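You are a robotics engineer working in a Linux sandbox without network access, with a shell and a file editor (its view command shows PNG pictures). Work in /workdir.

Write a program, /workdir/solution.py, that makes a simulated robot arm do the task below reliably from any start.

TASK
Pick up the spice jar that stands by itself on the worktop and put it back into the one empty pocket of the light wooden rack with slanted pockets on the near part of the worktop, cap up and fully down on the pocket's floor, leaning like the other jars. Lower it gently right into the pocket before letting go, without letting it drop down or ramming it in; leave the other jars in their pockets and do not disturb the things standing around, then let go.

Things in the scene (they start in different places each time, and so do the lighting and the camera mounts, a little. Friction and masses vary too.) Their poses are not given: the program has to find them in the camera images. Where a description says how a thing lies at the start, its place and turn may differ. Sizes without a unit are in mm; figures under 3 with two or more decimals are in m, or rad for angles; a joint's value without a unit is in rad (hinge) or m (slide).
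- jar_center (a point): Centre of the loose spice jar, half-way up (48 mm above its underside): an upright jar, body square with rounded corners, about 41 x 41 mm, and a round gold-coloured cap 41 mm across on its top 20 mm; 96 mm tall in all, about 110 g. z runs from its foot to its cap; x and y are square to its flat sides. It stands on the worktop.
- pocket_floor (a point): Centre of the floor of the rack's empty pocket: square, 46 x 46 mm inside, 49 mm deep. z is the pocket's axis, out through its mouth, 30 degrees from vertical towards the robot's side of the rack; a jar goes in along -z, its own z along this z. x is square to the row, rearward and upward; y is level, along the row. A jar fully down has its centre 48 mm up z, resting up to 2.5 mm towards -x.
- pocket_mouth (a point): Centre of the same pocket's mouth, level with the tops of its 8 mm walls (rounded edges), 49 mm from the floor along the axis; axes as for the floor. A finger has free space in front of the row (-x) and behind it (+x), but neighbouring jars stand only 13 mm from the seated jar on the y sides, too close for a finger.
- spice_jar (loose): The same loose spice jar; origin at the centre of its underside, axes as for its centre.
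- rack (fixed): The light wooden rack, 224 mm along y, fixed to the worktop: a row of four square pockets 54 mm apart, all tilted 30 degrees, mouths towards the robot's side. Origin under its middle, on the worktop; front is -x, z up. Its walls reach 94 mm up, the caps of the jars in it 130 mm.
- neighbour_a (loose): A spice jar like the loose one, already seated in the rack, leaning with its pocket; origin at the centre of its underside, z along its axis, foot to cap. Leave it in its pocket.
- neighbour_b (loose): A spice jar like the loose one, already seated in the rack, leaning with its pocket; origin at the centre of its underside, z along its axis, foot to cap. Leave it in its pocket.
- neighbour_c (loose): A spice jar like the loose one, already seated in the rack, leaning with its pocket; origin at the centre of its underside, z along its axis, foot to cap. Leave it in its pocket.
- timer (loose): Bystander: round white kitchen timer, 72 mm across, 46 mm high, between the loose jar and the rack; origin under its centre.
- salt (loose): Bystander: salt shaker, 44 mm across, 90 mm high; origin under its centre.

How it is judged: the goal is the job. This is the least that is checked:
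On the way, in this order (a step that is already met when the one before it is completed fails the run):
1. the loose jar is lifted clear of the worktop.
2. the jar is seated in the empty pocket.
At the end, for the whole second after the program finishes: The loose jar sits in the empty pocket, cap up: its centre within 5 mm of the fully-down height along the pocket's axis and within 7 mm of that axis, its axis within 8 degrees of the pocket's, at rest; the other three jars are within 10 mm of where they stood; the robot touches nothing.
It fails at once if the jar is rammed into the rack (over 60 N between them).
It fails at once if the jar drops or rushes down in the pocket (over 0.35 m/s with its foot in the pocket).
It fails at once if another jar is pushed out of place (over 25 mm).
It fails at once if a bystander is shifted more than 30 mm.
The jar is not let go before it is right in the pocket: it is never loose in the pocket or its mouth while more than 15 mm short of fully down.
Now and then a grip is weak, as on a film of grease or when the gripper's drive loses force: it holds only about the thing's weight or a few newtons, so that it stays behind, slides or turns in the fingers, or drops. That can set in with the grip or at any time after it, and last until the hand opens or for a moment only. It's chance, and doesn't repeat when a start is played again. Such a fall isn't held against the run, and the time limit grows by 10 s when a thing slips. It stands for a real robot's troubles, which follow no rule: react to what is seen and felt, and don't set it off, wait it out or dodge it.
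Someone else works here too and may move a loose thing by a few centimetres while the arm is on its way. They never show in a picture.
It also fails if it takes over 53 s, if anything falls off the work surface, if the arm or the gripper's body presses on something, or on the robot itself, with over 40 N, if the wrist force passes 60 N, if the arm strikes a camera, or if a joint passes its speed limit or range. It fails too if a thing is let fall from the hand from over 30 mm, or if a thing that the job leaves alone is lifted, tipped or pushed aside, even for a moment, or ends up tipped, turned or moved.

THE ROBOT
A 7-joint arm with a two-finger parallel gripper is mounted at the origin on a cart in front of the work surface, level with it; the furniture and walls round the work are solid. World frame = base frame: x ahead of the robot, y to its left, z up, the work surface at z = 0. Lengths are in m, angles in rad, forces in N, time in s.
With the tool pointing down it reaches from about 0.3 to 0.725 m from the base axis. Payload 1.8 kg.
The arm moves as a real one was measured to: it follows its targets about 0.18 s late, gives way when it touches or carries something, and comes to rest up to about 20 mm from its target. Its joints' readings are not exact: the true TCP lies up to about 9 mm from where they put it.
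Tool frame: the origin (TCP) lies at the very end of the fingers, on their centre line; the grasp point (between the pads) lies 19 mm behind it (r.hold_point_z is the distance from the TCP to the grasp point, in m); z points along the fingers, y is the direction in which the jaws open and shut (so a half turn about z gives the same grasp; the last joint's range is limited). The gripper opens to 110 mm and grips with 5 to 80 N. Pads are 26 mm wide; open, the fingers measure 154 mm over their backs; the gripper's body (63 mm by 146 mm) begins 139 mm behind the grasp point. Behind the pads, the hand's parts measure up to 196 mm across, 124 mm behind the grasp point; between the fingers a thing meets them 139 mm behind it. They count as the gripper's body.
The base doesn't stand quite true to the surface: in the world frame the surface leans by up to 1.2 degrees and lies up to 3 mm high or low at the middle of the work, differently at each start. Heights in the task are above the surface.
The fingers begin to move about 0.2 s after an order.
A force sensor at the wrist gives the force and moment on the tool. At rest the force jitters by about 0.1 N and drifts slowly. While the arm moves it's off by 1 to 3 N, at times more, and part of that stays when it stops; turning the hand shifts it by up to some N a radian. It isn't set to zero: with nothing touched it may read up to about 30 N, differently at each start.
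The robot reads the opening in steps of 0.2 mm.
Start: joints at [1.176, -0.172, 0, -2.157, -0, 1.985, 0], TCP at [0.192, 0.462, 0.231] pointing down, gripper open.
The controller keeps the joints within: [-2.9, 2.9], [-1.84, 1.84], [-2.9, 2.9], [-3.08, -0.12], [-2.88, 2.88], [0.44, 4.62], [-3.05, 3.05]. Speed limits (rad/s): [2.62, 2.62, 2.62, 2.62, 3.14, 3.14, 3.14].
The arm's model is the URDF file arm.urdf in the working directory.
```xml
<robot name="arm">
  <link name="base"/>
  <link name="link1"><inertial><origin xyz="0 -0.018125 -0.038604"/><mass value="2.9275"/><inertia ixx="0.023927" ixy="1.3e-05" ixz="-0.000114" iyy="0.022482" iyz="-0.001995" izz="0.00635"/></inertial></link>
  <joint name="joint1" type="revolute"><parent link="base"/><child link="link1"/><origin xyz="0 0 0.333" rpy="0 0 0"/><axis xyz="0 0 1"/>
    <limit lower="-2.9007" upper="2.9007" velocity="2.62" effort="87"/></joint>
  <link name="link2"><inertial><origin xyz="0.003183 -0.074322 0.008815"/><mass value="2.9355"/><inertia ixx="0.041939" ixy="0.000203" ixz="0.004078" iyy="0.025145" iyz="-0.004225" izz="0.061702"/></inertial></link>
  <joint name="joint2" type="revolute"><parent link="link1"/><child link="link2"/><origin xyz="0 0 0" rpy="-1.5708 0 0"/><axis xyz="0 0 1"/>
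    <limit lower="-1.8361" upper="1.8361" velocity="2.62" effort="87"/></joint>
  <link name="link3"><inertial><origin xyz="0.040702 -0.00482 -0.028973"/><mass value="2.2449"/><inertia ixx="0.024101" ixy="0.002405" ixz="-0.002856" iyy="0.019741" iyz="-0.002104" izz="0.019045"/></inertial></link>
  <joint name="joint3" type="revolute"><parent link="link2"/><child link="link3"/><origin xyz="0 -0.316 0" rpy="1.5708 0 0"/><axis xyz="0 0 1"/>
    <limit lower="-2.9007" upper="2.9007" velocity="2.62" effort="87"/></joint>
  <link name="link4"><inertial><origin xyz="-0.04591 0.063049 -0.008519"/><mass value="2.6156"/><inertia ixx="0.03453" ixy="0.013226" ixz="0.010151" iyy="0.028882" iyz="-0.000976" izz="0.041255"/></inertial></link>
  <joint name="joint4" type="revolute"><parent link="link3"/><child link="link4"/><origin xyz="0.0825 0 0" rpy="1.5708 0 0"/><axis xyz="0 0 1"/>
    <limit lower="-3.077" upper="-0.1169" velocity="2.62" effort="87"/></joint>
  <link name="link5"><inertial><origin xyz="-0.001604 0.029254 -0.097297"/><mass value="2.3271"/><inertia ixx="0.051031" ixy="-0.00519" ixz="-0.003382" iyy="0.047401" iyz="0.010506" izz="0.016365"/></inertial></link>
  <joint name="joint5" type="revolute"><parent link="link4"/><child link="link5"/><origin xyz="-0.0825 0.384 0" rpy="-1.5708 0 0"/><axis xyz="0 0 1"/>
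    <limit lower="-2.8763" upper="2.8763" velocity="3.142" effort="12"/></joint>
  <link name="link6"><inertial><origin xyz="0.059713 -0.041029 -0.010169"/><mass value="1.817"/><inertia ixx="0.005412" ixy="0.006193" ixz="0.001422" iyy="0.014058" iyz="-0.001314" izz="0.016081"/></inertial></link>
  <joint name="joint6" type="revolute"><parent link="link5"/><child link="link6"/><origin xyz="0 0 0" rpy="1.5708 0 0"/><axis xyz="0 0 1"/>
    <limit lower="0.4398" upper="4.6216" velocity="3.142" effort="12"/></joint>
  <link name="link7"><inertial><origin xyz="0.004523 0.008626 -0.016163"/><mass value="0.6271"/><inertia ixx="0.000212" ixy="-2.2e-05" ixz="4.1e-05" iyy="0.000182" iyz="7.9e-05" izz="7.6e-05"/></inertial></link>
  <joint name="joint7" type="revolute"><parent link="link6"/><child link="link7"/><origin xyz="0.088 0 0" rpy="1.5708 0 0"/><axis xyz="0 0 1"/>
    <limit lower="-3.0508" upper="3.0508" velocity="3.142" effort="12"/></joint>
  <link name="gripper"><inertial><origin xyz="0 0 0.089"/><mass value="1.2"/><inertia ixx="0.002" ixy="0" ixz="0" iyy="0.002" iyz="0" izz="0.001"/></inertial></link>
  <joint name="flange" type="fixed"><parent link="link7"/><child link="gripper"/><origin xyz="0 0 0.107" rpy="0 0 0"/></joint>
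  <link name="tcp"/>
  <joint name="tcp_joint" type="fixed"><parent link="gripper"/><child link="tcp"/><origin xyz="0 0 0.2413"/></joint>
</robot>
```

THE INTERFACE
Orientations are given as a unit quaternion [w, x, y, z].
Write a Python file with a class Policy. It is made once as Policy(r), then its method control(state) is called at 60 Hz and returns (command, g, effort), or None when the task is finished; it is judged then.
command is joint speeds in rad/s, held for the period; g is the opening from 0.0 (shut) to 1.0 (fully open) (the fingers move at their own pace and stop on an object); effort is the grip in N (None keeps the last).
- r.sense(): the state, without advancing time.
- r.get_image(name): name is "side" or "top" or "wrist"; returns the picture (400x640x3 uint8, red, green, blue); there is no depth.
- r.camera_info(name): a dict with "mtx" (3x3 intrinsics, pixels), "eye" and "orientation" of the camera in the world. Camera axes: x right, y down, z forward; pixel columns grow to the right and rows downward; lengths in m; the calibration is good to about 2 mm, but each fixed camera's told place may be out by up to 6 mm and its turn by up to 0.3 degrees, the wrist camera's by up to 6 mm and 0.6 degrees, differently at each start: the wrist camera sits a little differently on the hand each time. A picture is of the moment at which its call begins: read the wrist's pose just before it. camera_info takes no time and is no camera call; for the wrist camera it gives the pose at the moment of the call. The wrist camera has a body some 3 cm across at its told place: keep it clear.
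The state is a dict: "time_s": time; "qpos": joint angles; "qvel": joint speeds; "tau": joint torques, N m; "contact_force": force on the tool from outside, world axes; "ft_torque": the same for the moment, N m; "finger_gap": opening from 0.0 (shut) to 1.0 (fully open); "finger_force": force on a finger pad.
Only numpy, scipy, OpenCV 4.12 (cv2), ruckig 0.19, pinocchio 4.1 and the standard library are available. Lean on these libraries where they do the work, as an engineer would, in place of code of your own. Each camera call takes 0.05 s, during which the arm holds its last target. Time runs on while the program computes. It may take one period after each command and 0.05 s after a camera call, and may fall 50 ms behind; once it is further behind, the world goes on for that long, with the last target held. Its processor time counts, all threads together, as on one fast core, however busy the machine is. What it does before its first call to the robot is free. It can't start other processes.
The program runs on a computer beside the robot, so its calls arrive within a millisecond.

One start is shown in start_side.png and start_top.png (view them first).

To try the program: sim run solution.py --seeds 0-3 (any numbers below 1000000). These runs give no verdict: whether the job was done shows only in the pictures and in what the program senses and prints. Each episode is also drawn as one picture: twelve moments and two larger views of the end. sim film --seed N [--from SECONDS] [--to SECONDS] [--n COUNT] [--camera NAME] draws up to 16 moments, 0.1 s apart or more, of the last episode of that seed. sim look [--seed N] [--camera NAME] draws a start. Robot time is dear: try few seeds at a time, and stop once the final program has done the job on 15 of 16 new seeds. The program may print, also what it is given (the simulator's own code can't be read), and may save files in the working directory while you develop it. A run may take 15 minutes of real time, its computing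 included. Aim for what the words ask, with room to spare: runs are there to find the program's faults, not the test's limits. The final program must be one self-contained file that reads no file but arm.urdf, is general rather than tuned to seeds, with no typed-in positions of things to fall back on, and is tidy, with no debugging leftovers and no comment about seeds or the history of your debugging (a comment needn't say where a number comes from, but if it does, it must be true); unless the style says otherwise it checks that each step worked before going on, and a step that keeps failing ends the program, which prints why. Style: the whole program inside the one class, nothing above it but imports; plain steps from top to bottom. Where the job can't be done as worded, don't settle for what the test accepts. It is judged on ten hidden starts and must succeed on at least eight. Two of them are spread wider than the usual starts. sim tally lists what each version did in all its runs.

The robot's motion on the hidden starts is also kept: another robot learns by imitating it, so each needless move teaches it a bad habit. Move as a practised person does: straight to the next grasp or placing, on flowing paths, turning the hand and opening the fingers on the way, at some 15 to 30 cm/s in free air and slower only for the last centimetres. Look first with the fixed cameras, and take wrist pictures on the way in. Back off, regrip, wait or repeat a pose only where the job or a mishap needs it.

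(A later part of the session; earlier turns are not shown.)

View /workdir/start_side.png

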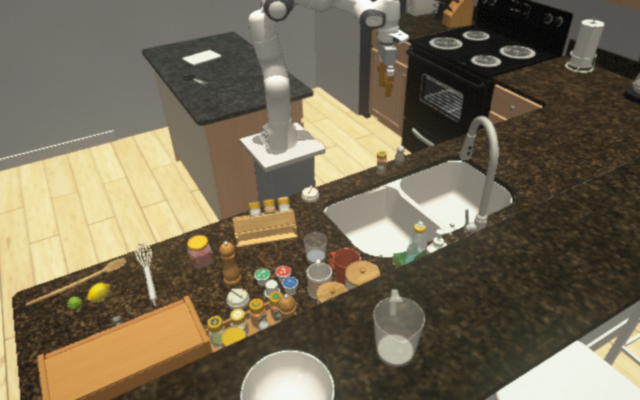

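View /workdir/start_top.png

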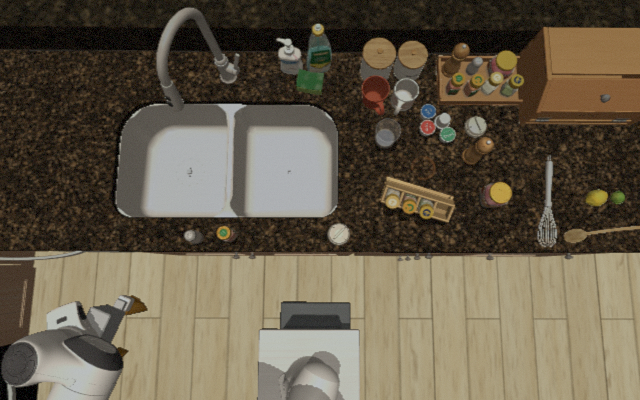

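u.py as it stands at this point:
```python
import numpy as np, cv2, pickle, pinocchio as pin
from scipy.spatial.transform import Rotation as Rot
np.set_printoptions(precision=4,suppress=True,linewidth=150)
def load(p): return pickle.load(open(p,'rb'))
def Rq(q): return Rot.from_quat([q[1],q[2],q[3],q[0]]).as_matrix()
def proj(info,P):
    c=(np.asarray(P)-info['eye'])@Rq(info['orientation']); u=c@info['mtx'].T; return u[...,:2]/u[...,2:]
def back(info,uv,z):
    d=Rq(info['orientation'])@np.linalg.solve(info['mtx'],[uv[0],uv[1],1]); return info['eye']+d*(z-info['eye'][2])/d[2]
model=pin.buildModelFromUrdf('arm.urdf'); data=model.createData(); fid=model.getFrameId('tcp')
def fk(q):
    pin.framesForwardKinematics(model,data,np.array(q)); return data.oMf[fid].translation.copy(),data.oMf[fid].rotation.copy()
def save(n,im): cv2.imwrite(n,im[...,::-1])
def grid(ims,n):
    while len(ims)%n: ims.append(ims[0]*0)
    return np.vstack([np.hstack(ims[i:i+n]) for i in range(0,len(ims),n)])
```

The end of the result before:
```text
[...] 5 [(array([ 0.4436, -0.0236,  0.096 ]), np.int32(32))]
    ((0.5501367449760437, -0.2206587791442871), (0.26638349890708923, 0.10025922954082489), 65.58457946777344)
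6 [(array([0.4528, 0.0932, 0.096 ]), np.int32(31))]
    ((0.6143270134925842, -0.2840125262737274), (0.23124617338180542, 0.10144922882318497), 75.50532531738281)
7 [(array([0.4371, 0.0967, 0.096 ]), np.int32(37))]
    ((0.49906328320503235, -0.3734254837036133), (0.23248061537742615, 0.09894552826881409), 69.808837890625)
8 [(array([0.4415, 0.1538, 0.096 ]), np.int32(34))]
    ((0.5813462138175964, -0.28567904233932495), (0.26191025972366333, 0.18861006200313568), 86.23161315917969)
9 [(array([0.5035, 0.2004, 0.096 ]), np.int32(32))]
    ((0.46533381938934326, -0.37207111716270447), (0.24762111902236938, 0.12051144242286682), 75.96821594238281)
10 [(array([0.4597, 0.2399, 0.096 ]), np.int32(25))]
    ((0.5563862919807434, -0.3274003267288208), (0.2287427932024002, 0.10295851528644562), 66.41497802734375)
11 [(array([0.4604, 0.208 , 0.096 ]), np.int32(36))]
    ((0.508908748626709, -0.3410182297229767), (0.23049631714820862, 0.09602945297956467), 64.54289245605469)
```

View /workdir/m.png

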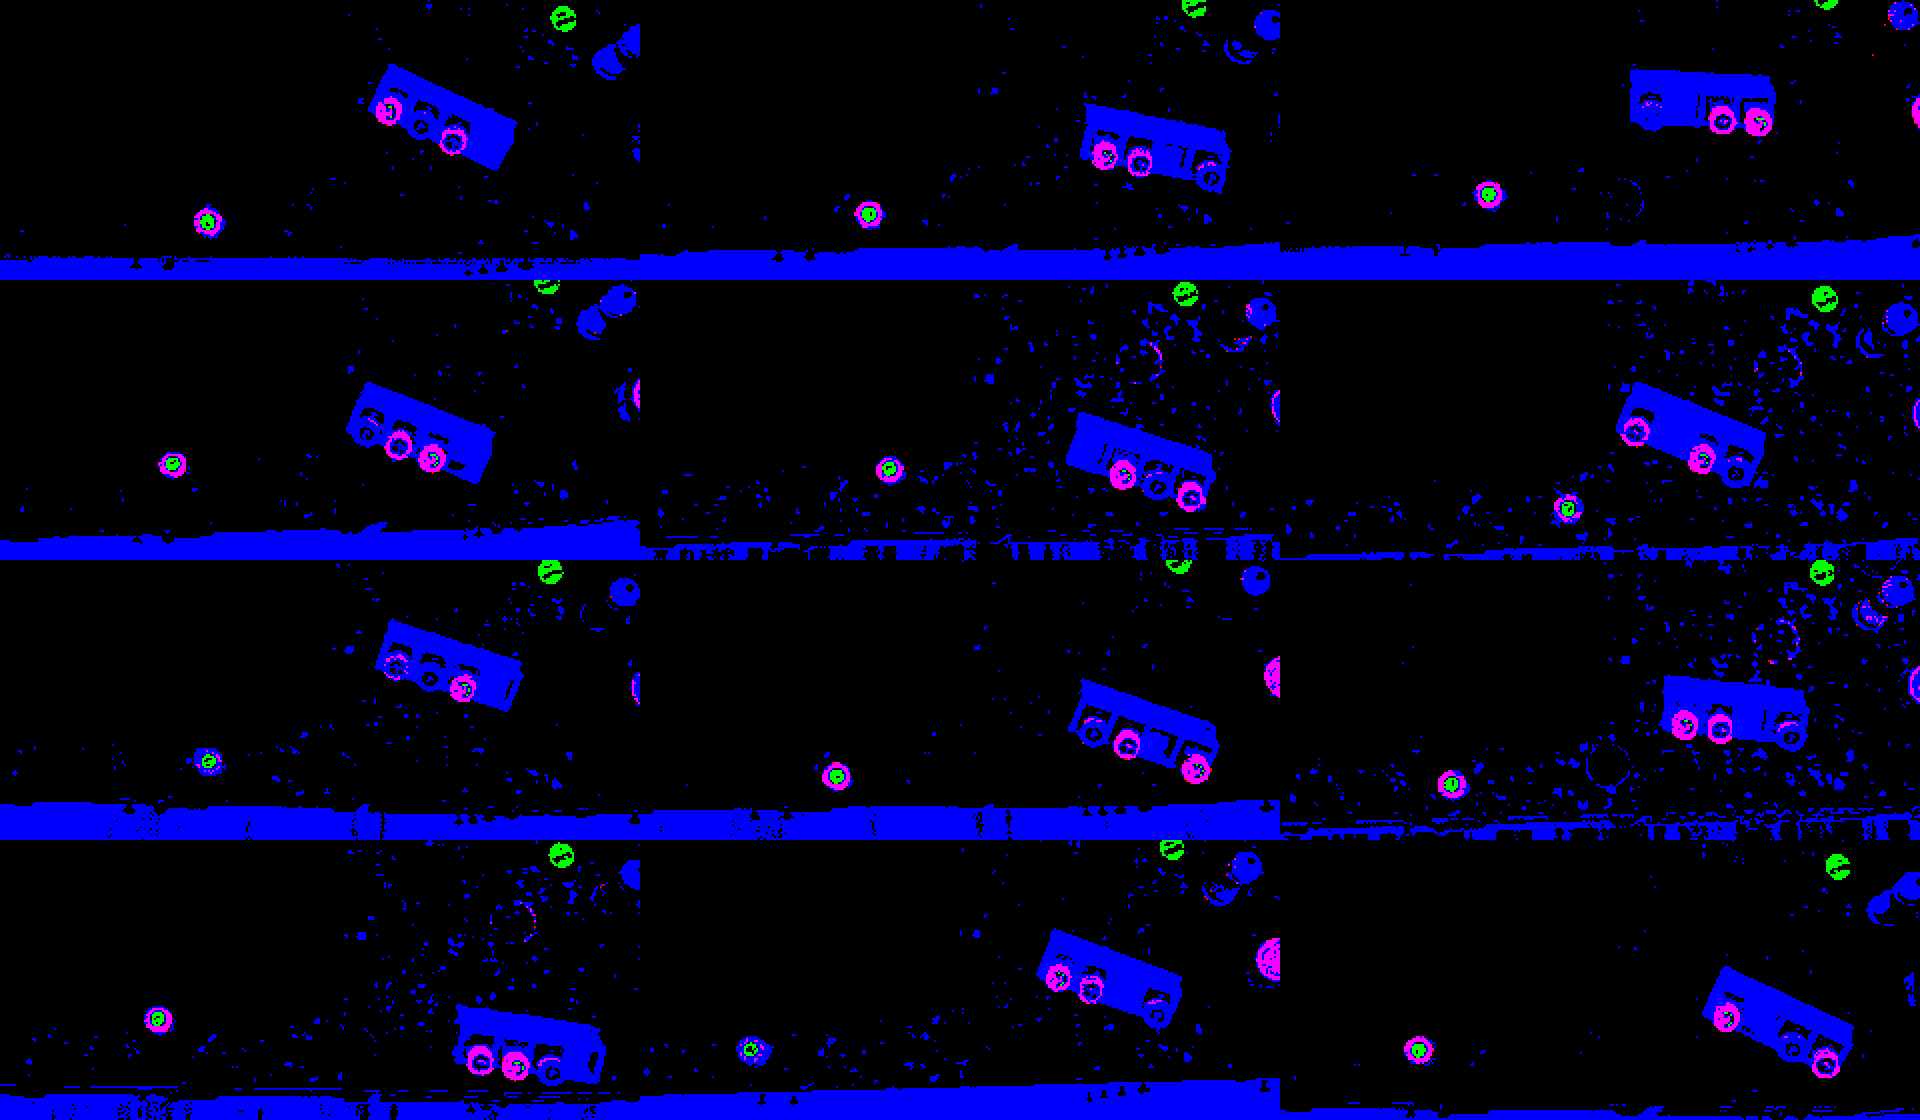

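```bash
cd /workdir; cat > probe1.py <<'E'
import numpy as np, pickle, cv2, pinocchio as pin
from scipy.spatial.transform import Rotation as Rot, Slerp
def Rq(q): return Rot.from_quat([q[1],q[2],q[3],q[0]]).as_matrix()
def back(info,uv,z):
    d=Rq(info['orientation'])@np.linalg.solve(info['mtx'],[uv[0],uv[1],1]); return info['eye']+d*(z-info['eye'][2])/d[2]
class Policy:
    def __init__(s,r):
        s.r=r; s.m=pin.buildModelFromUrdf('arm.urdf'); s.d=s.m.createData(); s.f=s.m.getFrameId('tcp')
        s.log=[]; s.pics=[]; s.g=1.; s.gen=s.steps()
    def fk(s,q):
        pin.framesForwardKinematics(s.m,s.d,q); return s.d.oMf[s.f].translation.copy(),s.d.oMf[s.f].rotation.copy()
    def ik(s,q,p,R):
        for _ in range(3):
            a,A=s.fk(q); J=pin.computeFrameJacobian(s.m,s.d,q,s.f,pin.LOCAL_WORLD_ALIGNED)
            q=q+np.linalg.pinv(J)@np.r_[p-a,pin.log3(R@A.T)]
        return q
    def pic(s,n):
        st=s.r.sense(); i=s.r.camera_info(n); im=s.r.get_image(n); s.pics.append((n,st,i,im)); return i,im
    def move(s,p,R,T,wait=.8):
        a,A=s.fk(s.q); w=pin.log3(R@A.T); N=int(T*60)
        for k in range(1,N+1):
            u=k/N; u=u**3*(10-15*u+6*u*u)
            q=s.ik(s.q,a+u*(p-a),pin.exp3(u*w)@A); v=(q-s.q)*60; s.q=q; yield v
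        for k in range(int(wait*60)): yield np.zeros(7)
    def steps(s):
        s.q=s.st['qpos'].copy()
        i,im=s.pic('top'); s.pic('side'); s.pic('wrist')
        hsv=cv2.cvtColor(im,cv2.COLOR_RGB2HSV)
        wood=cv2.morphologyEx(cv2.inRange(hsv,(8,50,95),(35,255,255)),cv2.MORPH_OPEN,np.ones((3,3)))
        n,l,st,c=cv2.connectedComponentsWithStats(cv2.inRange(hsv,(45,80,60),(85,255,255)))
        jar=[back(i,c[j],.096) for j in range(1,n) if back(i,c[j],.096)[0]<.7 and st[j,4]>15][0]
        n,l,st,c=cv2.connectedComponentsWithStats(wood)
        for j in range(1,n):
            b=back(i,c[j],.08)
            if .4<b[0]<.7 and -.5<b[1]<0 and st[j,4]>700:
                P=np.array([back(i,(x,y),.08)[:2] for y,x in zip(*np.nonzero(l==j))],np.float32)
                rc,sz,ang=cv2.minAreaRect(P); yaw=np.radians((ang+45)%90-45)
        R0=np.array([[0,1,0],[1,0,0],[0,0,-1.]]); Rz=Rot.from_euler('z',yaw).as_matrix()
        s.g=.75
        yield from s.move(jar+[0,0,.12],Rz@R0,2.0); s.pic('wrist')
        yield from s.move(jar+[0,0,.06],Rz@R0,.7); s.pic('wrist')
        yield from s.move(jar+[0,0,.02],Rz@R0,.7); s.pic('wrist')
        s.g=.37
        yield from s.move(jar+[0,0,.12],Rz@R0,.7); s.pic('wrist')
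        Rp=Rz@Rot.from_euler('y',-30,True).as_matrix()
        c=np.r_[rc,.08]
        yield from s.move(c+Rp@[0,-.03,.15],Rp@R0,2.0); s.pic('wrist')
        yield from s.move(c+Rp@[0,-.06,.09],Rp@R0,1.0); s.pic('wrist')
        for k in range(4):
            yield from s.move(c+Rp@[.002*k+.002,-.06,.09],Rp@R0,.2,.5)
        for k in range(4):
            yield from s.move(c+Rp@[.008,-.06+.002*k+.002,.09],Rp@R0,.2,.5)
        yield from s.move(c+Rp@[0,.08,.12],Rp@R0,1.0); s.pic('wrist')
        yield from s.move(c+[0,-.08,.14],Rz@R0,1.5); s.pic('wrist')
        yield from s.move(c+[0,.1,.14],Rz@Rot.from_euler('x',-25,True).as_matrix()@R0,1.5); s.pic('wrist')
        pickle.dump((s.log,s.pics),open(f'd/p1_{int(jar[1]*1000)}.pkl','wb'))
    def control(s,st):
        s.st=st
        v=next(s.gen,None)
        if v is None: return None
        s.log.append((st,s.q.copy()))
        return v,s.g,30
E
sim run probe1.py --seeds 0-1; ls d
```

```text
seed 0: ran (25.8 s)
  peaks (forces smoothed over 0.04 s; joint_speed as a share of its limit): {'wrist_N': 2.27, 'joint_speed': 0.72}
seed 1: ran (25.8 s)
  peaks (forces smoothed over 0.04 s; joint_speed as a share of its limit): {'wrist_N': 2.87, 'joint_speed': 0.81}
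seed 0 drawn, picture: /workdir/pics/film_14_0.png
seed 1 drawn, picture: /workdir/pics/film_14_1.png
2 run
p1_114.pkl
p1_98.pkl
s0.pkl
s1.pkl
s10.pkl
s11.pkl
s2.pkl
s3.pkl
s4.pkl
s5.pkl
s6.pkl
s7.pkl
s8.pkl
s9.pkl
```

```bash
cd /workdir; python3 -c "
from u import *
for f,o in(('114','m'),('98','m2')):
    log,pics=load(f'd/p1_{f}.pkl')
    save(o+'.png',grid([p[3] for p in pics[3:]],3))
log,pics=load('d/p1_114.pkl')
for st,q in log[::12]:
    a,A=fk(st['qpos']);b,B=fk(q)
    print('%.2f'%st['time_s'],(b*1000).round(1),((a-b)*1000).round(1),((st['qpos']-q)*1000).round(1),st['contact_force'].round(1),round(st['finger_gap'],3))
"
```

View /workdir/m.png

View /workdir/m2.png

View /workdir/pics/film_14_0.png

```text
0.00 [192.2 461.2 229.7] [-0.  0.  0.] [ 0.  0.  0.  0.  0. -0.  0.] [  6.9  13.2 -22.1] 1.0
0.35 [194.9 457.5 229.6] [-2.8  3.7  0.2] [ 3.4  7.1  4.4  7.9  0.9 -0.9  6.8] [  6.8  13.3 -22.1] 1.0
0.55 [208.7 438.9 228.8] [-14.9  20.9   0.1] [19.8 41.2 23.2 44.   6.3 -4.8 41.4] [  6.   13.9 -22.7] 0.757
0.75 [236.7 400.9 227.3] [-30.1  45.4  -2.4] [42.3 93.5 50.1 91.4 22.3 -9.6 88.2] [  3.8  13.4 -21.7] 0.75
0.95 [277.  346.3 225.2] [-38.6  63.6  -2.3] [ 60.6 118.   75.9 109.4  41.3 -11.7 121.6] [  5.2  13.1 -23.6] 0.75
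1.15 [324.  282.7 222.6] [-40.8  70.4  -0.2] [ 71.1  99.   94.2  86.3  54.9 -11.6 142.2] [  7.5  14.1 -22.2] 0.75
1.35 [370.3 219.9 220.2] [-39.3  65.4   1.2] [ 66.3  50.3  98.6  38.1  53.1 -13.7 145.5] [  5.9  15.3 -25. ] 0.75
1.55 [408.9 167.7 218.1] [-35.   51.3   1.2] [ 46.7   2.3  86.1  -4.9  36.4 -18.6 128.4] [  7.   14.3 -21.4] 0.75
1.75 [434.6 132.9 216.7] [-29.8  32.9  -1.5] [ 24.2 -31.1  59.  -37.2  17.3 -12.6  95. ] [  7.   13.7 -22.9] 0.75
1.95 [446.1 117.3 216.1] [-20.9  15.4  -1. ] [  9.  -39.9  25.7 -38.2   8.6  -9.4  53.5] [  8.6  12.4 -22.8] 0.75
2.15 [447.8 115.  216. ] [-11.3   4.   -1.1] [  2.7 -23.7   2.6 -21.    8.2  -7.8  22.2] [  6.8  13.2 -22.7] 0.75
2.35 [447.8 115.  216. ] [-8.5  2.4 -2.1] [  2.5 -12.6  -0.2 -13.6   8.2  -7.3  16.9] [  6.7  13.6 -22.5] 0.75
2.55 [447.8 115.  216. ] [-8.3  2.3 -2.6] [  2.5 -10.3  -0.2 -12.9   8.2  -7.2  16.5] [  6.6  13.2 -22.5] 0.75
2.75 [447.8 115.  216. ] [-8.2  2.3 -2.5] [  2.6 -10.3  -0.2 -12.6   8.2  -7.2  16.5] [  6.7  13.4 -22.5] 0.75
2.95 [447.8 115.  216. ] [-8.2  2.3 -2.5] [  2.6 -10.3  -0.2 -12.6   8.2  -7.2  16.5] [  6.7  13.4 -22.3] 0.75
3.20 [447.8 115.  205.4] [-8.2  2.3  8.1] [  2.4 -19.8   5.1   6.8   7.  -35.4  18.6] [  6.6  13.1 -22.3] 0.75
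3.40 [447.8 115.  175.5] [-4.7  3.  32.7] [  0.5 -42.3  18.6  51.2   0.3 -95.6  25.6] [  6.2  12.8 -20.2] 0.75
3.60 [447.8 115.  156.8] [-2.3  1.6 24.4] [ -1.8 -34.4  16.   36.5  -7.  -72.4  26.3] [  6.1  13.5 -23.7] 0.75
3.80 [447.8 115.  156. ] [-4.  -1.8  0.8] [ -1.9   0.1   7.5   4.7  -7.5 -20.5  21.4] [  7.1  12.8 -22.9] 0.75
4.00 [447.8 115.  156. ] [-3.5 -2.1 -2.2] [ -1.9   7.1   7.1   2.6  -7.5 -13.3  21.1] [  6.4  13.5 -22.3] 0.75
4.20 [447.8 115.  156. ] [-3.2 -2.  -2.2] [ -1.9   7.1   7.1   2.6  -7.5 -12.4  21.1] [  6.7  13.5 -22.1] 0.75
4.40 [447.8 115.  156. ] [-3.2 -2.  -2.1] [ -1.9   7.1   7.1   2.6  -7.5 -12.3  21.1] [  6.6  13.5 -22.1] 0.75
4.65 [447.8 115.  154.6] [-3.2 -2.  -0.7] [ -2.1   5.    7.9   4.6  -8.2 -16.3  21.8] [  6.8  13.5 -22.2] 0.75
4.85 [447.8 115.  139.5] [-2.6 -1.8 14.2] [ -4.7 -18.7  15.8  24.7 -16.8 -55.9  29. ] [  6.8  13.1 -21.9] 0.75
5.05 [447.8 115.  120.7] [-1.  -2.7 23.7] [ -8.9 -42.1  19.7  29.6 -31.3 -73.6  35.9] [  7.   12.8 -21.8] 0.75
5.25 [447.8 115.  116. ] [-2.3 -4.6  8.5] [-10.1 -19.5  14.    7.7 -27.7 -34.3  29.6] [  6.8  11.6 -22.3] 0.75
5.45 [447.8 115.  116. ] [-2.7 -5.7 -0.4] [-10.1   1.1  12.6   1.6 -22.9 -16.1  26. ] [  6.8  13.1 -22.4] 0.75
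5.65 [447.8 115.  116. ] [-2.3 -5.6 -0.6] [-10.1   1.8  12.6   1.7 -22.7 -14.4  25.9] [  6.6  13.3 -22. ] 0.75
5.85 [447.8 115.  116. ] [-2.2 -5.6 -0.6] [-10.1   1.8  12.7   1.6 -22.7 -14.3  25.9] [  6.8  13.2 -22.2] 0.75
6.05 [447.8 115.  116. ] [-2.3 -5.6 -0.6] [-10.1   1.8  12.6   1.6 -22.7 -14.2  25.9] [  6.8  13.1 -22.2] 0.75
6.30 [447.8 115.  133.6] [ -2.2  -5.6 -18.1] [ -6.   34.    3.  -19.7  -7.9  36.2  13.5] [  6.7  13.2 -22.3] 0.75
6.50 [447.8 115.  183.4] [  1.9  -4.3 -59.1] [  1.1  96.4 -23.8 -78.   15.7 160.5  -9.3] [  5.2  12.7 -25. ] 0.388
6.70 [447.8 115.  214.6] [  4.3   0.4 -47. ] [  2.4  72.2 -24.9 -61.6  21.2 123.9 -17. ] [  9.8  13.  -21. ] 0.37
6.90 [447.8 115.  216. ] [ 6.1  4.4 -6.3] [  2.4  15.3 -11.3  -5.8  19.7  35.2 -17.3] [  6.3  13.3 -18.2] 0.37
7.10 [447.8 115.  216. ] [ 4.8  4.  -0.6] [  2.4   2.2 -10.8  -2.   18.2  22.4 -17.3] [  6.7  13.6 -22.1] 0.37
7.30 [447.8 115.  216. ] [ 4.3  3.8 -1.1] [  2.4   2.6 -10.8  -2.7  18.1  21.6 -17.3] [  6.9  13.4 -22.3] 0.37
7.50 [447.8 115.  216. ] [ 4.3  3.8 -1.1] [  2.4   2.6 -10.8  -2.7  18.1  21.6 -17.3] [  6.9  13.3 -22.3] 0.37
7.75 [448.  114.3 216. ] [ 4.1  4.5 -1.1] [  3.2   3.6 -10.6  -1.8  19.5  20.9 -17.1] [  6.9  13.4 -22.4] 0.37
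7.95 [450.4 103.9 215.8] [ 2.  14.2 -1. ] [ 15.5  18.5  -7.2  12.5  38.5   9.6 -13.4] [  6.8  13.6 -22.1] 0.37
8.15 [457.2  74.5 215.3] [-2.7 34.3 -1.7] [ 44.1  58.    3.7  48.5  75.7 -23.5  -1.4] [  5.6  13.5 -22.3] 0.37
8.35 [468.4  25.7 214.5] [-7.8 51.1 -2.3] [ 69.6  97.9  23.2  86.6 111.6 -73.7  24.1] [  5.4  12.6 -21.4] 0.37
8.55 [482.9 -36.8 213.4] [-9.  61.3 -1.4] [  89.3  103.    42.    97.6  130.7 -109.3   52.8] [  7.7  13.  -22.7] 0.37
8.75 [ 498.3 -103.7  212.3] [-10.2  62.2  -0.7] [  89.7   73.1   62.4   80.9  129.2 -138.4   65.9] [  9.2  14.1 -21.2] 0.37
8.95 [ 512.4 -164.6  211.3] [-11.3  55.   -0.8] [  67.9   26.6   77.9   48.   105.6 -151.    67.7] [  3.9  11.1 -23.5] 0.37
9.15 [ 523.  -210.4  210.5] [-11.2  41.8  -1.4] [  35.6  -10.1   76.4   17.5   69.1 -136.4   59.4] [  7.9  12.6 -21.8] 0.37
9.35 [ 529.  -236.3  210. ] [-10.   26.4  -0.6] [  13.3  -31.8   52.3   -0.2   36.2 -100.4   41.7] [  7.4  12.5 -22.6] 0.37
9.55 [ 530.8 -244.3  209.9] [-7.3 11.5 -1.8] [  6.5 -24.2  18.5  -3.3  20.2 -53.9  21.4] [  7.1  12.5 -22.9] 0.37
9.75 [ 530.8 -244.5  209.9] [-5.4  5.9 -3.9] [  6.4 -11.5   3.6  -3.4  16.6 -29.3  13.7] [  6.9  12.6 -22.4] 0.37
9.95 [ 530.8 -244.5  209.9] [-4.8  5.9 -4.4] [  6.4  -7.4   3.5  -3.4  16.5 -25.3  13.7] [  6.9  13.1 -22.1] 0.37
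10.15 [ 530.8 -244.5  209.9] [-4.8  5.9 -4.4] [  6.4  -7.3   3.5  -3.4  16.4 -25.   13.7] [  6.9  13.1 -22.1] 0.37
10.35 [ 530.8 -244.5  209.9] [-4.7  5.9 -4.4] [  6.4  -7.3   3.5  -3.4  16.4 -25.   13.7] [  6.9  13.  -22.1] 0.37
10.60 [ 531.  -245.   209.2] [-4.9  6.5 -3.7] [  5.1  -9.8   6.4  -3.7  15.7 -27.8  14.9] [  7.   13.  -21.9] 0.37
10.80 [ 533.5 -251.9  200.2] [-7.  12.8  5.1] [-14.6 -41.1  44.1  -7.9   4.7 -60.7  30.9] [  6.4  13.  -21.6] 0.37
11.00 [ 538.6 -265.7  182.3] [-10.6  17.8  16.8] [-63.4 -88.  103.5 -17.8 -34.3 -98.2  60.6] [  7.1  13.3 -22.2] 0.37
11.20 [ 543.3 -278.7  165.3] [-13.4  17.9  15. ] [-102.7 -104.1  127.5  -28.   -87.5  -95.9   88.1] [  5.5  14.3 -23. ] 0.37
11.40 [ 545.3 -284.2  158.2] [-12.8  13.2   1.7] [-76.6 -66.6  80.8 -27.5 -66.7 -54.3  62.5] [  7.   12.4 -23.6] 0.37
11.60 [ 545.4 -284.4  157.9] [-9.5  6.5 -6. ] [-24.5 -23.   23.4 -17.  -30.3 -24.1  33.6] [  6.7  13.1 -22.5] 0.37
11.80 [ 545.4 -284.4  157.9] [-7.2  4.7 -5.6] [-14.9 -11.9  16.4 -10.6 -26.4 -21.1  32.6] [  7.1  13.3 -22.2] 0.37
12.00 [ 545.4 -284.4  157.9] [-7.1  4.  -5.1] [-14.7 -11.9  15.4  -9.6 -26.4 -21.1  32.2] [  7.2  13.1 -22.6] 0.37
12.20 [ 545.4 -284.4  157.9] [-7.2  3.8 -5.2] [-14.6 -11.9  15.   -9.5 -26.4 -21.1  32. ] [  7.2  13.3 -22.5] 0.37
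12.45 [ 546.4 -284.9  158.6] [-8.2  4.3 -5.9] [-20.8 -13.1  19.7 -13.1 -31.4 -19.4  35.7] [  7.1  13.3 -22.4] 0.37
12.65 [ 546.9 -285.1  158.9] [-8.   4.4 -5.7] [-19.5 -13.7  18.2 -13.2 -30.  -18.5  34. ] [  7.1  13.4 -22.4] 0.37
12.85 [ 546.9 -285.1  158.9] [-6.9  4.2 -4.8] [-15.9 -13.7  15.6 -10.8 -27.7 -18.5  32.1] [  7.   13.4 -22.4] 0.37
13.05 [ 546.9 -285.1  158.9] [-6.9  4.2 -4.8] [-15.6 -13.7  15.3 -10.7 -27.7 -18.5  32.1] [  7.2  13.3 -22.3] 0.37
13.25 [ 548.5 -285.8  159.9] [-8.3  4.8 -5.8] [-24.  -15.6  21.6 -15.9 -34.2 -16.   36.7] [  7.   13.4 -22.5] 0.37
13.45 [ 548.5 -285.8  159.9] [-6.9  4.6 -4.8] [-17.1 -15.3  15.9 -12.6 -28.4 -16.   31.9] [  6.6  13.7 -21.9] 0.37
13.65 [ 548.5 -285.8  159.9] [-6.5  4.5 -4.5] [-15.8 -15.   15.1 -11.6 -27.9 -16.   31.7] [  6.6  13.4 -22.4] 0.37
13.85 [ 549.5 -286.3  160.6] [-7.6  4.9 -5.2] [-22.  -16.1  19.8 -15.3 -32.9 -14.3  35.3] [  6.7  13.4 -22.4] 0.37
14.05 [ 550.1 -286.6  160.9] [-7.3  4.9 -5.2] [-20.2 -16.3  17.9 -15.1 -30.6 -13.4  33.2] [  6.5  13.7 -22.3] 0.37
14.25 [ 550.1 -286.6  160.9] [-6.2  4.6 -4.4] [-16.2 -15.   15.1 -12.4 -28.  -13.4  31.5] [  6.8  13.3 -22.3] 0.37
14.45 [ 550.1 -286.6  160.9] [-6.2  4.5 -4.5] [-15.9 -14.4  14.9 -12.2 -28.  -13.4  31.6] [  6.6  13.3 -22.4] 0.37
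14.65 [ 551.6 -287.3  161.9] [-7.7  5.2 -5.5] [-24.6 -16.3  21.4 -17.4 -34.5 -10.9  36.3] [  6.5  13.2 -22.4] 0.37
14.85 [ 551.6 -287.3  161.9] [-6.2  4.7 -4.6] [-17.5 -15.2  15.6 -13.8 -28.5 -10.9  31.6] [  6.7  13.2 -22.5] 0.37
15.05 [ 551.6 -287.3  161.9] [-5.8  4.6 -4.3] [-16.1 -14.2  14.7 -12.7 -27.9 -10.9  31.5] [  6.8  13.1 -22.3] 0.37
15.25 [ 552.2 -286.1  161.9] [-6.4  3.3 -4.4] [-15.7 -15.2  11.8 -12.5 -27.6 -11.   28.3] [  6.8  13.2 -22.2] 0.37
15.45 [ 552.5 -285.5  161.9] [-6.4  3.3 -4.4] [-14.4 -15.7  10.3 -12.4 -27.4 -11.   26.7] [  7.   13.4 -22.2] 0.37
15.65 [ 552.5 -285.5  161.9] [-6.1  4.  -4.6] [-13.  -14.9  10.3 -12.4 -27.3 -11.   26.7] [  7.1  12.9 -22.5] 0.37
15.85 [ 552.5 -285.5  161.9] [-6.2  3.9 -4.6] [-12.9 -14.7  10.3 -12.4 -27.3 -11.   26.7] [  7.   13.2 -22.4] 0.37
16.05 [ 553.3 -283.7  161.9] [-7.   2.2 -4.7] [-12.3 -16.5   6.  -12.1 -26.8 -11.1  21.9] [  6.9  12.9 -22.4] 0.37
16.25 [ 553.3 -283.7  161.9] [-6.6  3.1 -4.8] [-10.6 -16.    6.  -12.1 -26.8 -11.1  21.9] [  7.1  13.  -22.3] 0.37
16.45 [ 553.3 -283.7  161.9] [-6.5  3.3 -4.9] [-10.1 -15.5   6.  -12.1 -26.8 -11.1  21.9] [  6.7  13.1 -22.3] 0.37
16.65 [ 553.9 -282.5  161.9] [-7.1  2.1 -4.9] [ -9.8 -16.7   3.2 -11.9 -26.4 -11.2  18.7] [  6.8  13.2 -22.3] 0.37
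16.85 [ 554.2 -281.9  161.9] [-7.1  2.  -4.9] [ -8.7 -17.2   1.7 -11.8 -26.2 -11.2  17.1] [  7.   13.1 -22.1] 0.37
17.05 [ 554.2 -281.9  161.9] [-6.8  2.6 -5.1] [ -7.3 -16.5   1.7 -11.8 -26.3 -11.2  17.1] [  7.   12.9 -22.2] 0.37
17.25 [ 554.2 -281.9  161.9] [-6.8  2.6 -5.1] [ -7.3 -16.3   1.7 -11.8 -26.3 -11.2  17. ] [  6.8  13.1 -22.2] 0.37
17.45 [ 555.  -280.1  161.9] [-7.6  0.9 -5.2] [ -6.7 -18.1  -2.5 -11.6 -25.7 -11.3  12.2] [  6.8  12.9 -22.4] 0.37
17.65 [ 555.  -280.1  161.9] [-7.2  1.8 -5.3] [ -5.  -17.6  -2.5 -11.6 -25.7 -11.3  12.2] [  6.8  13.1 -22.9] 0.37
17.85 [ 555.  -280.1  161.9] [-7.1  2.  -5.4] [ -4.5 -17.1  -2.5 -11.6 -25.7 -11.3  12.2] [  6.6  13.2 -22.7] 0.37
18.05 [ 555.5 -278.4  162.2] [-7.6  0.3 -5.7] [ -0.5 -16.9  -9.7 -11.  -22.5 -10.    6.1] [  6.6  13.1 -22.5] 0.37
18.25 [ 561.7 -256.1  166. ] [-12.6 -19.9  -8.9] [ 42.1 -13.6 -91.8  -4.9  18.5   8.6 -71.7] [  5.3  11.2 -23.3] 0.37
18.45 [ 574.1 -211.6  173.6] [-12.  -41.5  -8.3] [  61.4   -5.3 -157.3   -3.1   74.1   50.2 -160.1] [  5.7  12.1 -22.1] 0.37
18.65 [ 585.8 -169.4  180.8] [ -8.7 -36.6  -7.5] [  31.1   -4.4 -124.   -12.8   54.2   60.  -136.4] [  6.2  13.8 -23.6] 0.37
18.85 [ 590.7 -151.8  183.8] [-3.8 -6.5 -6.9] [ 20.8  -6.  -56.  -19.8  30.5  41.3 -62.3] [  6.5  16.1 -22.9] 0.37
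19.05 [ 590.9 -151.1  183.9] [-0.4 10.7 -5.2] [ 20.5  -2.8 -17.8 -16.4  24.2  25.4 -20.7] [  7.1  13.8 -22.3] 0.37
19.25 [ 590.9 -151.1  183.9] [-0.7  8.5 -4.8] [ 16.8  -2.5 -16.9 -15.2  23.4  23.9 -18.8] [  6.2  13.3 -22.2] 0.37
19.45 [ 590.9 -151.1  183.9] [-1.1  6.9 -4.8] [ 14.1  -2.5 -16.9 -15.2  22.7  23.9 -18.8] [  6.7  13.2 -22.5] 0.37
19.65 [ 590.9 -151.1  183.9] [-1.   6.9 -4.8] [ 14.1  -2.5 -16.9 -15.1  22.7  23.9 -18.8] [  6.9  13.4 -22.5] 0.37
19.90 [ 591.  -151.9  184.1] [-1.1  7.6 -5. ] [ 11.2  -2.9 -13.4 -17.4  16.1  26.4 -11.7] [  6.7  13.3 -22.5] 0.37
20.10 [ 592.3 -163.   186.3] [-2.7 17.6 -7. ] [-33.2 -12.   38.5 -52.1 -80.1  60.5  89.9] [  7.1  13.3 -22.8] 0.37
20.30 [ 595.6 -191.4  192.1] [ -7.8  33.1 -10.7] [-123.9  -64.2  145.4 -136.2 -245.6  126.2  257.3] [  6.6  15.2 -22.5] 0.37
20.50 [ 600.3 -232.7  200.5] [-14.3  46.  -16. ] [ -70.9 -296.3  154.4 -249.5 -504.4  211.9  440.1] [  5.4  13.9 -22.4] 0.37
20.70 [ 605.3 -275.9  209.2] [-24.5  47.5 -14.6] [ 270.4 -385.5 -113.9 -359.4 -342.4  312.9  266.4] [  7.3  13.  -26. ] 0.37
20.90 [ 609.2 -309.5  216.1] [-15.5  34.3  13.3] [ 271.9 -299.  -118.3 -345.4 -144.4  277.   102.1] [  6.8  12.  -22. ] 0.37
21.10 [ 611.2 -326.3  219.5] [-8.5 21.7 13.9] [ 172.7 -178.9  -63.5 -241.3  -72.6  172.2   45. ] [  8.9  13.2 -21. ] 0.37
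21.30 [ 611.5 -329.   220. ] [-6.4  2.7 -0. ] [  60.2  -59.5  -19.1 -101.4  -34.2   72.9   20.8] [  6.8  13.9 -23.1] 0.37
21.50 [ 611.5 -329.   220. ] [-5.4 -5.9 -6.1] [ 21.2 -12.5  -7.5 -43.6 -23.8  39.7  14.9] [  6.9  13.2 -23.1] 0.37
21.70 [ 611.5 -329.   220. ] [-3.6 -4.3 -3.5] [ 20.2  -9.6  -7.  -31.8 -23.7  31.1  14.9] [  6.6  13.2 -22.2] 0.37
21.90 [ 611.5 -329.   220. ] [-2.9 -4.  -2.5] [ 20.2  -9.6  -7.  -29.  -23.7  29.4  14.9] [  6.9  13.5 -22.2] 0.37
22.10 [ 611.5 -329.   220. ] [-3.  -3.9 -2.5] [ 20.2  -9.6  -7.  -29.  -23.7  29.2  14.9] [  6.8  13.5 -22.1] 0.37
22.35 [ 611.5 -324.7  220. ] [-3.  -8.2 -2.5] [ -0.8  -3.1  -0.2 -14.6 -12.   20.5   4.4] [  6.9  13.7 -22.3] 0.37
22.55 [ 611.5 -304.7  220. ] [ -1.4 -25.2  -2.6] [-90.2  22.1  30.4  44.1  41.4 -13.9 -47.1] [  6.   11.9 -22.9] 0.37
22.75 [ 611.5 -268.4  220. ] [  2.1 -41.6  -3.3] [-186.7   48.4   62.4  106.6  103.6  -52.9 -114.1] [  5.7  12.  -21.2] 0.37
22.95 [ 611.5 -224.1  220. ] [  5.1 -46.5  -3.1] [-199.5   37.7   63.1  100.2  113.5  -39.7 -138.8] [  4.8  13.7 -22.4] 0.37
23.15 [ 611.5 -183.9  220. ] [  6.7 -34.3  -2.7] [-144.1    4.1   44.2   51.7   86.2   -5.4 -116.2] [  6.3  14.8 -21.8] 0.37
23.35 [ 611.5 -158.   220. ] [  8.2 -14.   -3.5] [-73.7 -25.4  32.1   3.7  47.5  27.3 -67.5] [  7.   15.  -22.7] 0.37
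23.55 [ 611.5 -149.3  220. ] [ 8.3  3.3 -4.9] [-24.8 -24.   25.9 -10.1  21.4  30.8 -24. ] [  7.7  14.7 -23. ] 0.37
23.75 [ 611.5 -149.   220. ] [ 6.8  8.1 -7. ] [ -8.  -12.2  21.9 -10.5  12.   25.7  -6.5] [  6.4  13.8 -22.9] 0.37
23.95 [ 611.5 -149.   220. ] [ 5.9  4.6 -5.9] [ -7.9  -9.9  15.8 -10.5  11.6  24.9  -6.4] [  7.4  12.9 -23.2] 0.37
24.15 [ 611.5 -149.   220. ] [ 5.7  3.5 -5.3] [ -7.9  -9.9  13.9 -10.5  11.6  24.8  -6.4] [  6.9  13.2 -23.1] 0.37
24.35 [ 611.5 -149.   220. ] [ 5.7  3.5 -5.3] [ -7.9  -9.9  13.9 -10.5  11.6  24.7  -6.4] [  7.   13.2 -23.1] 0.37
```

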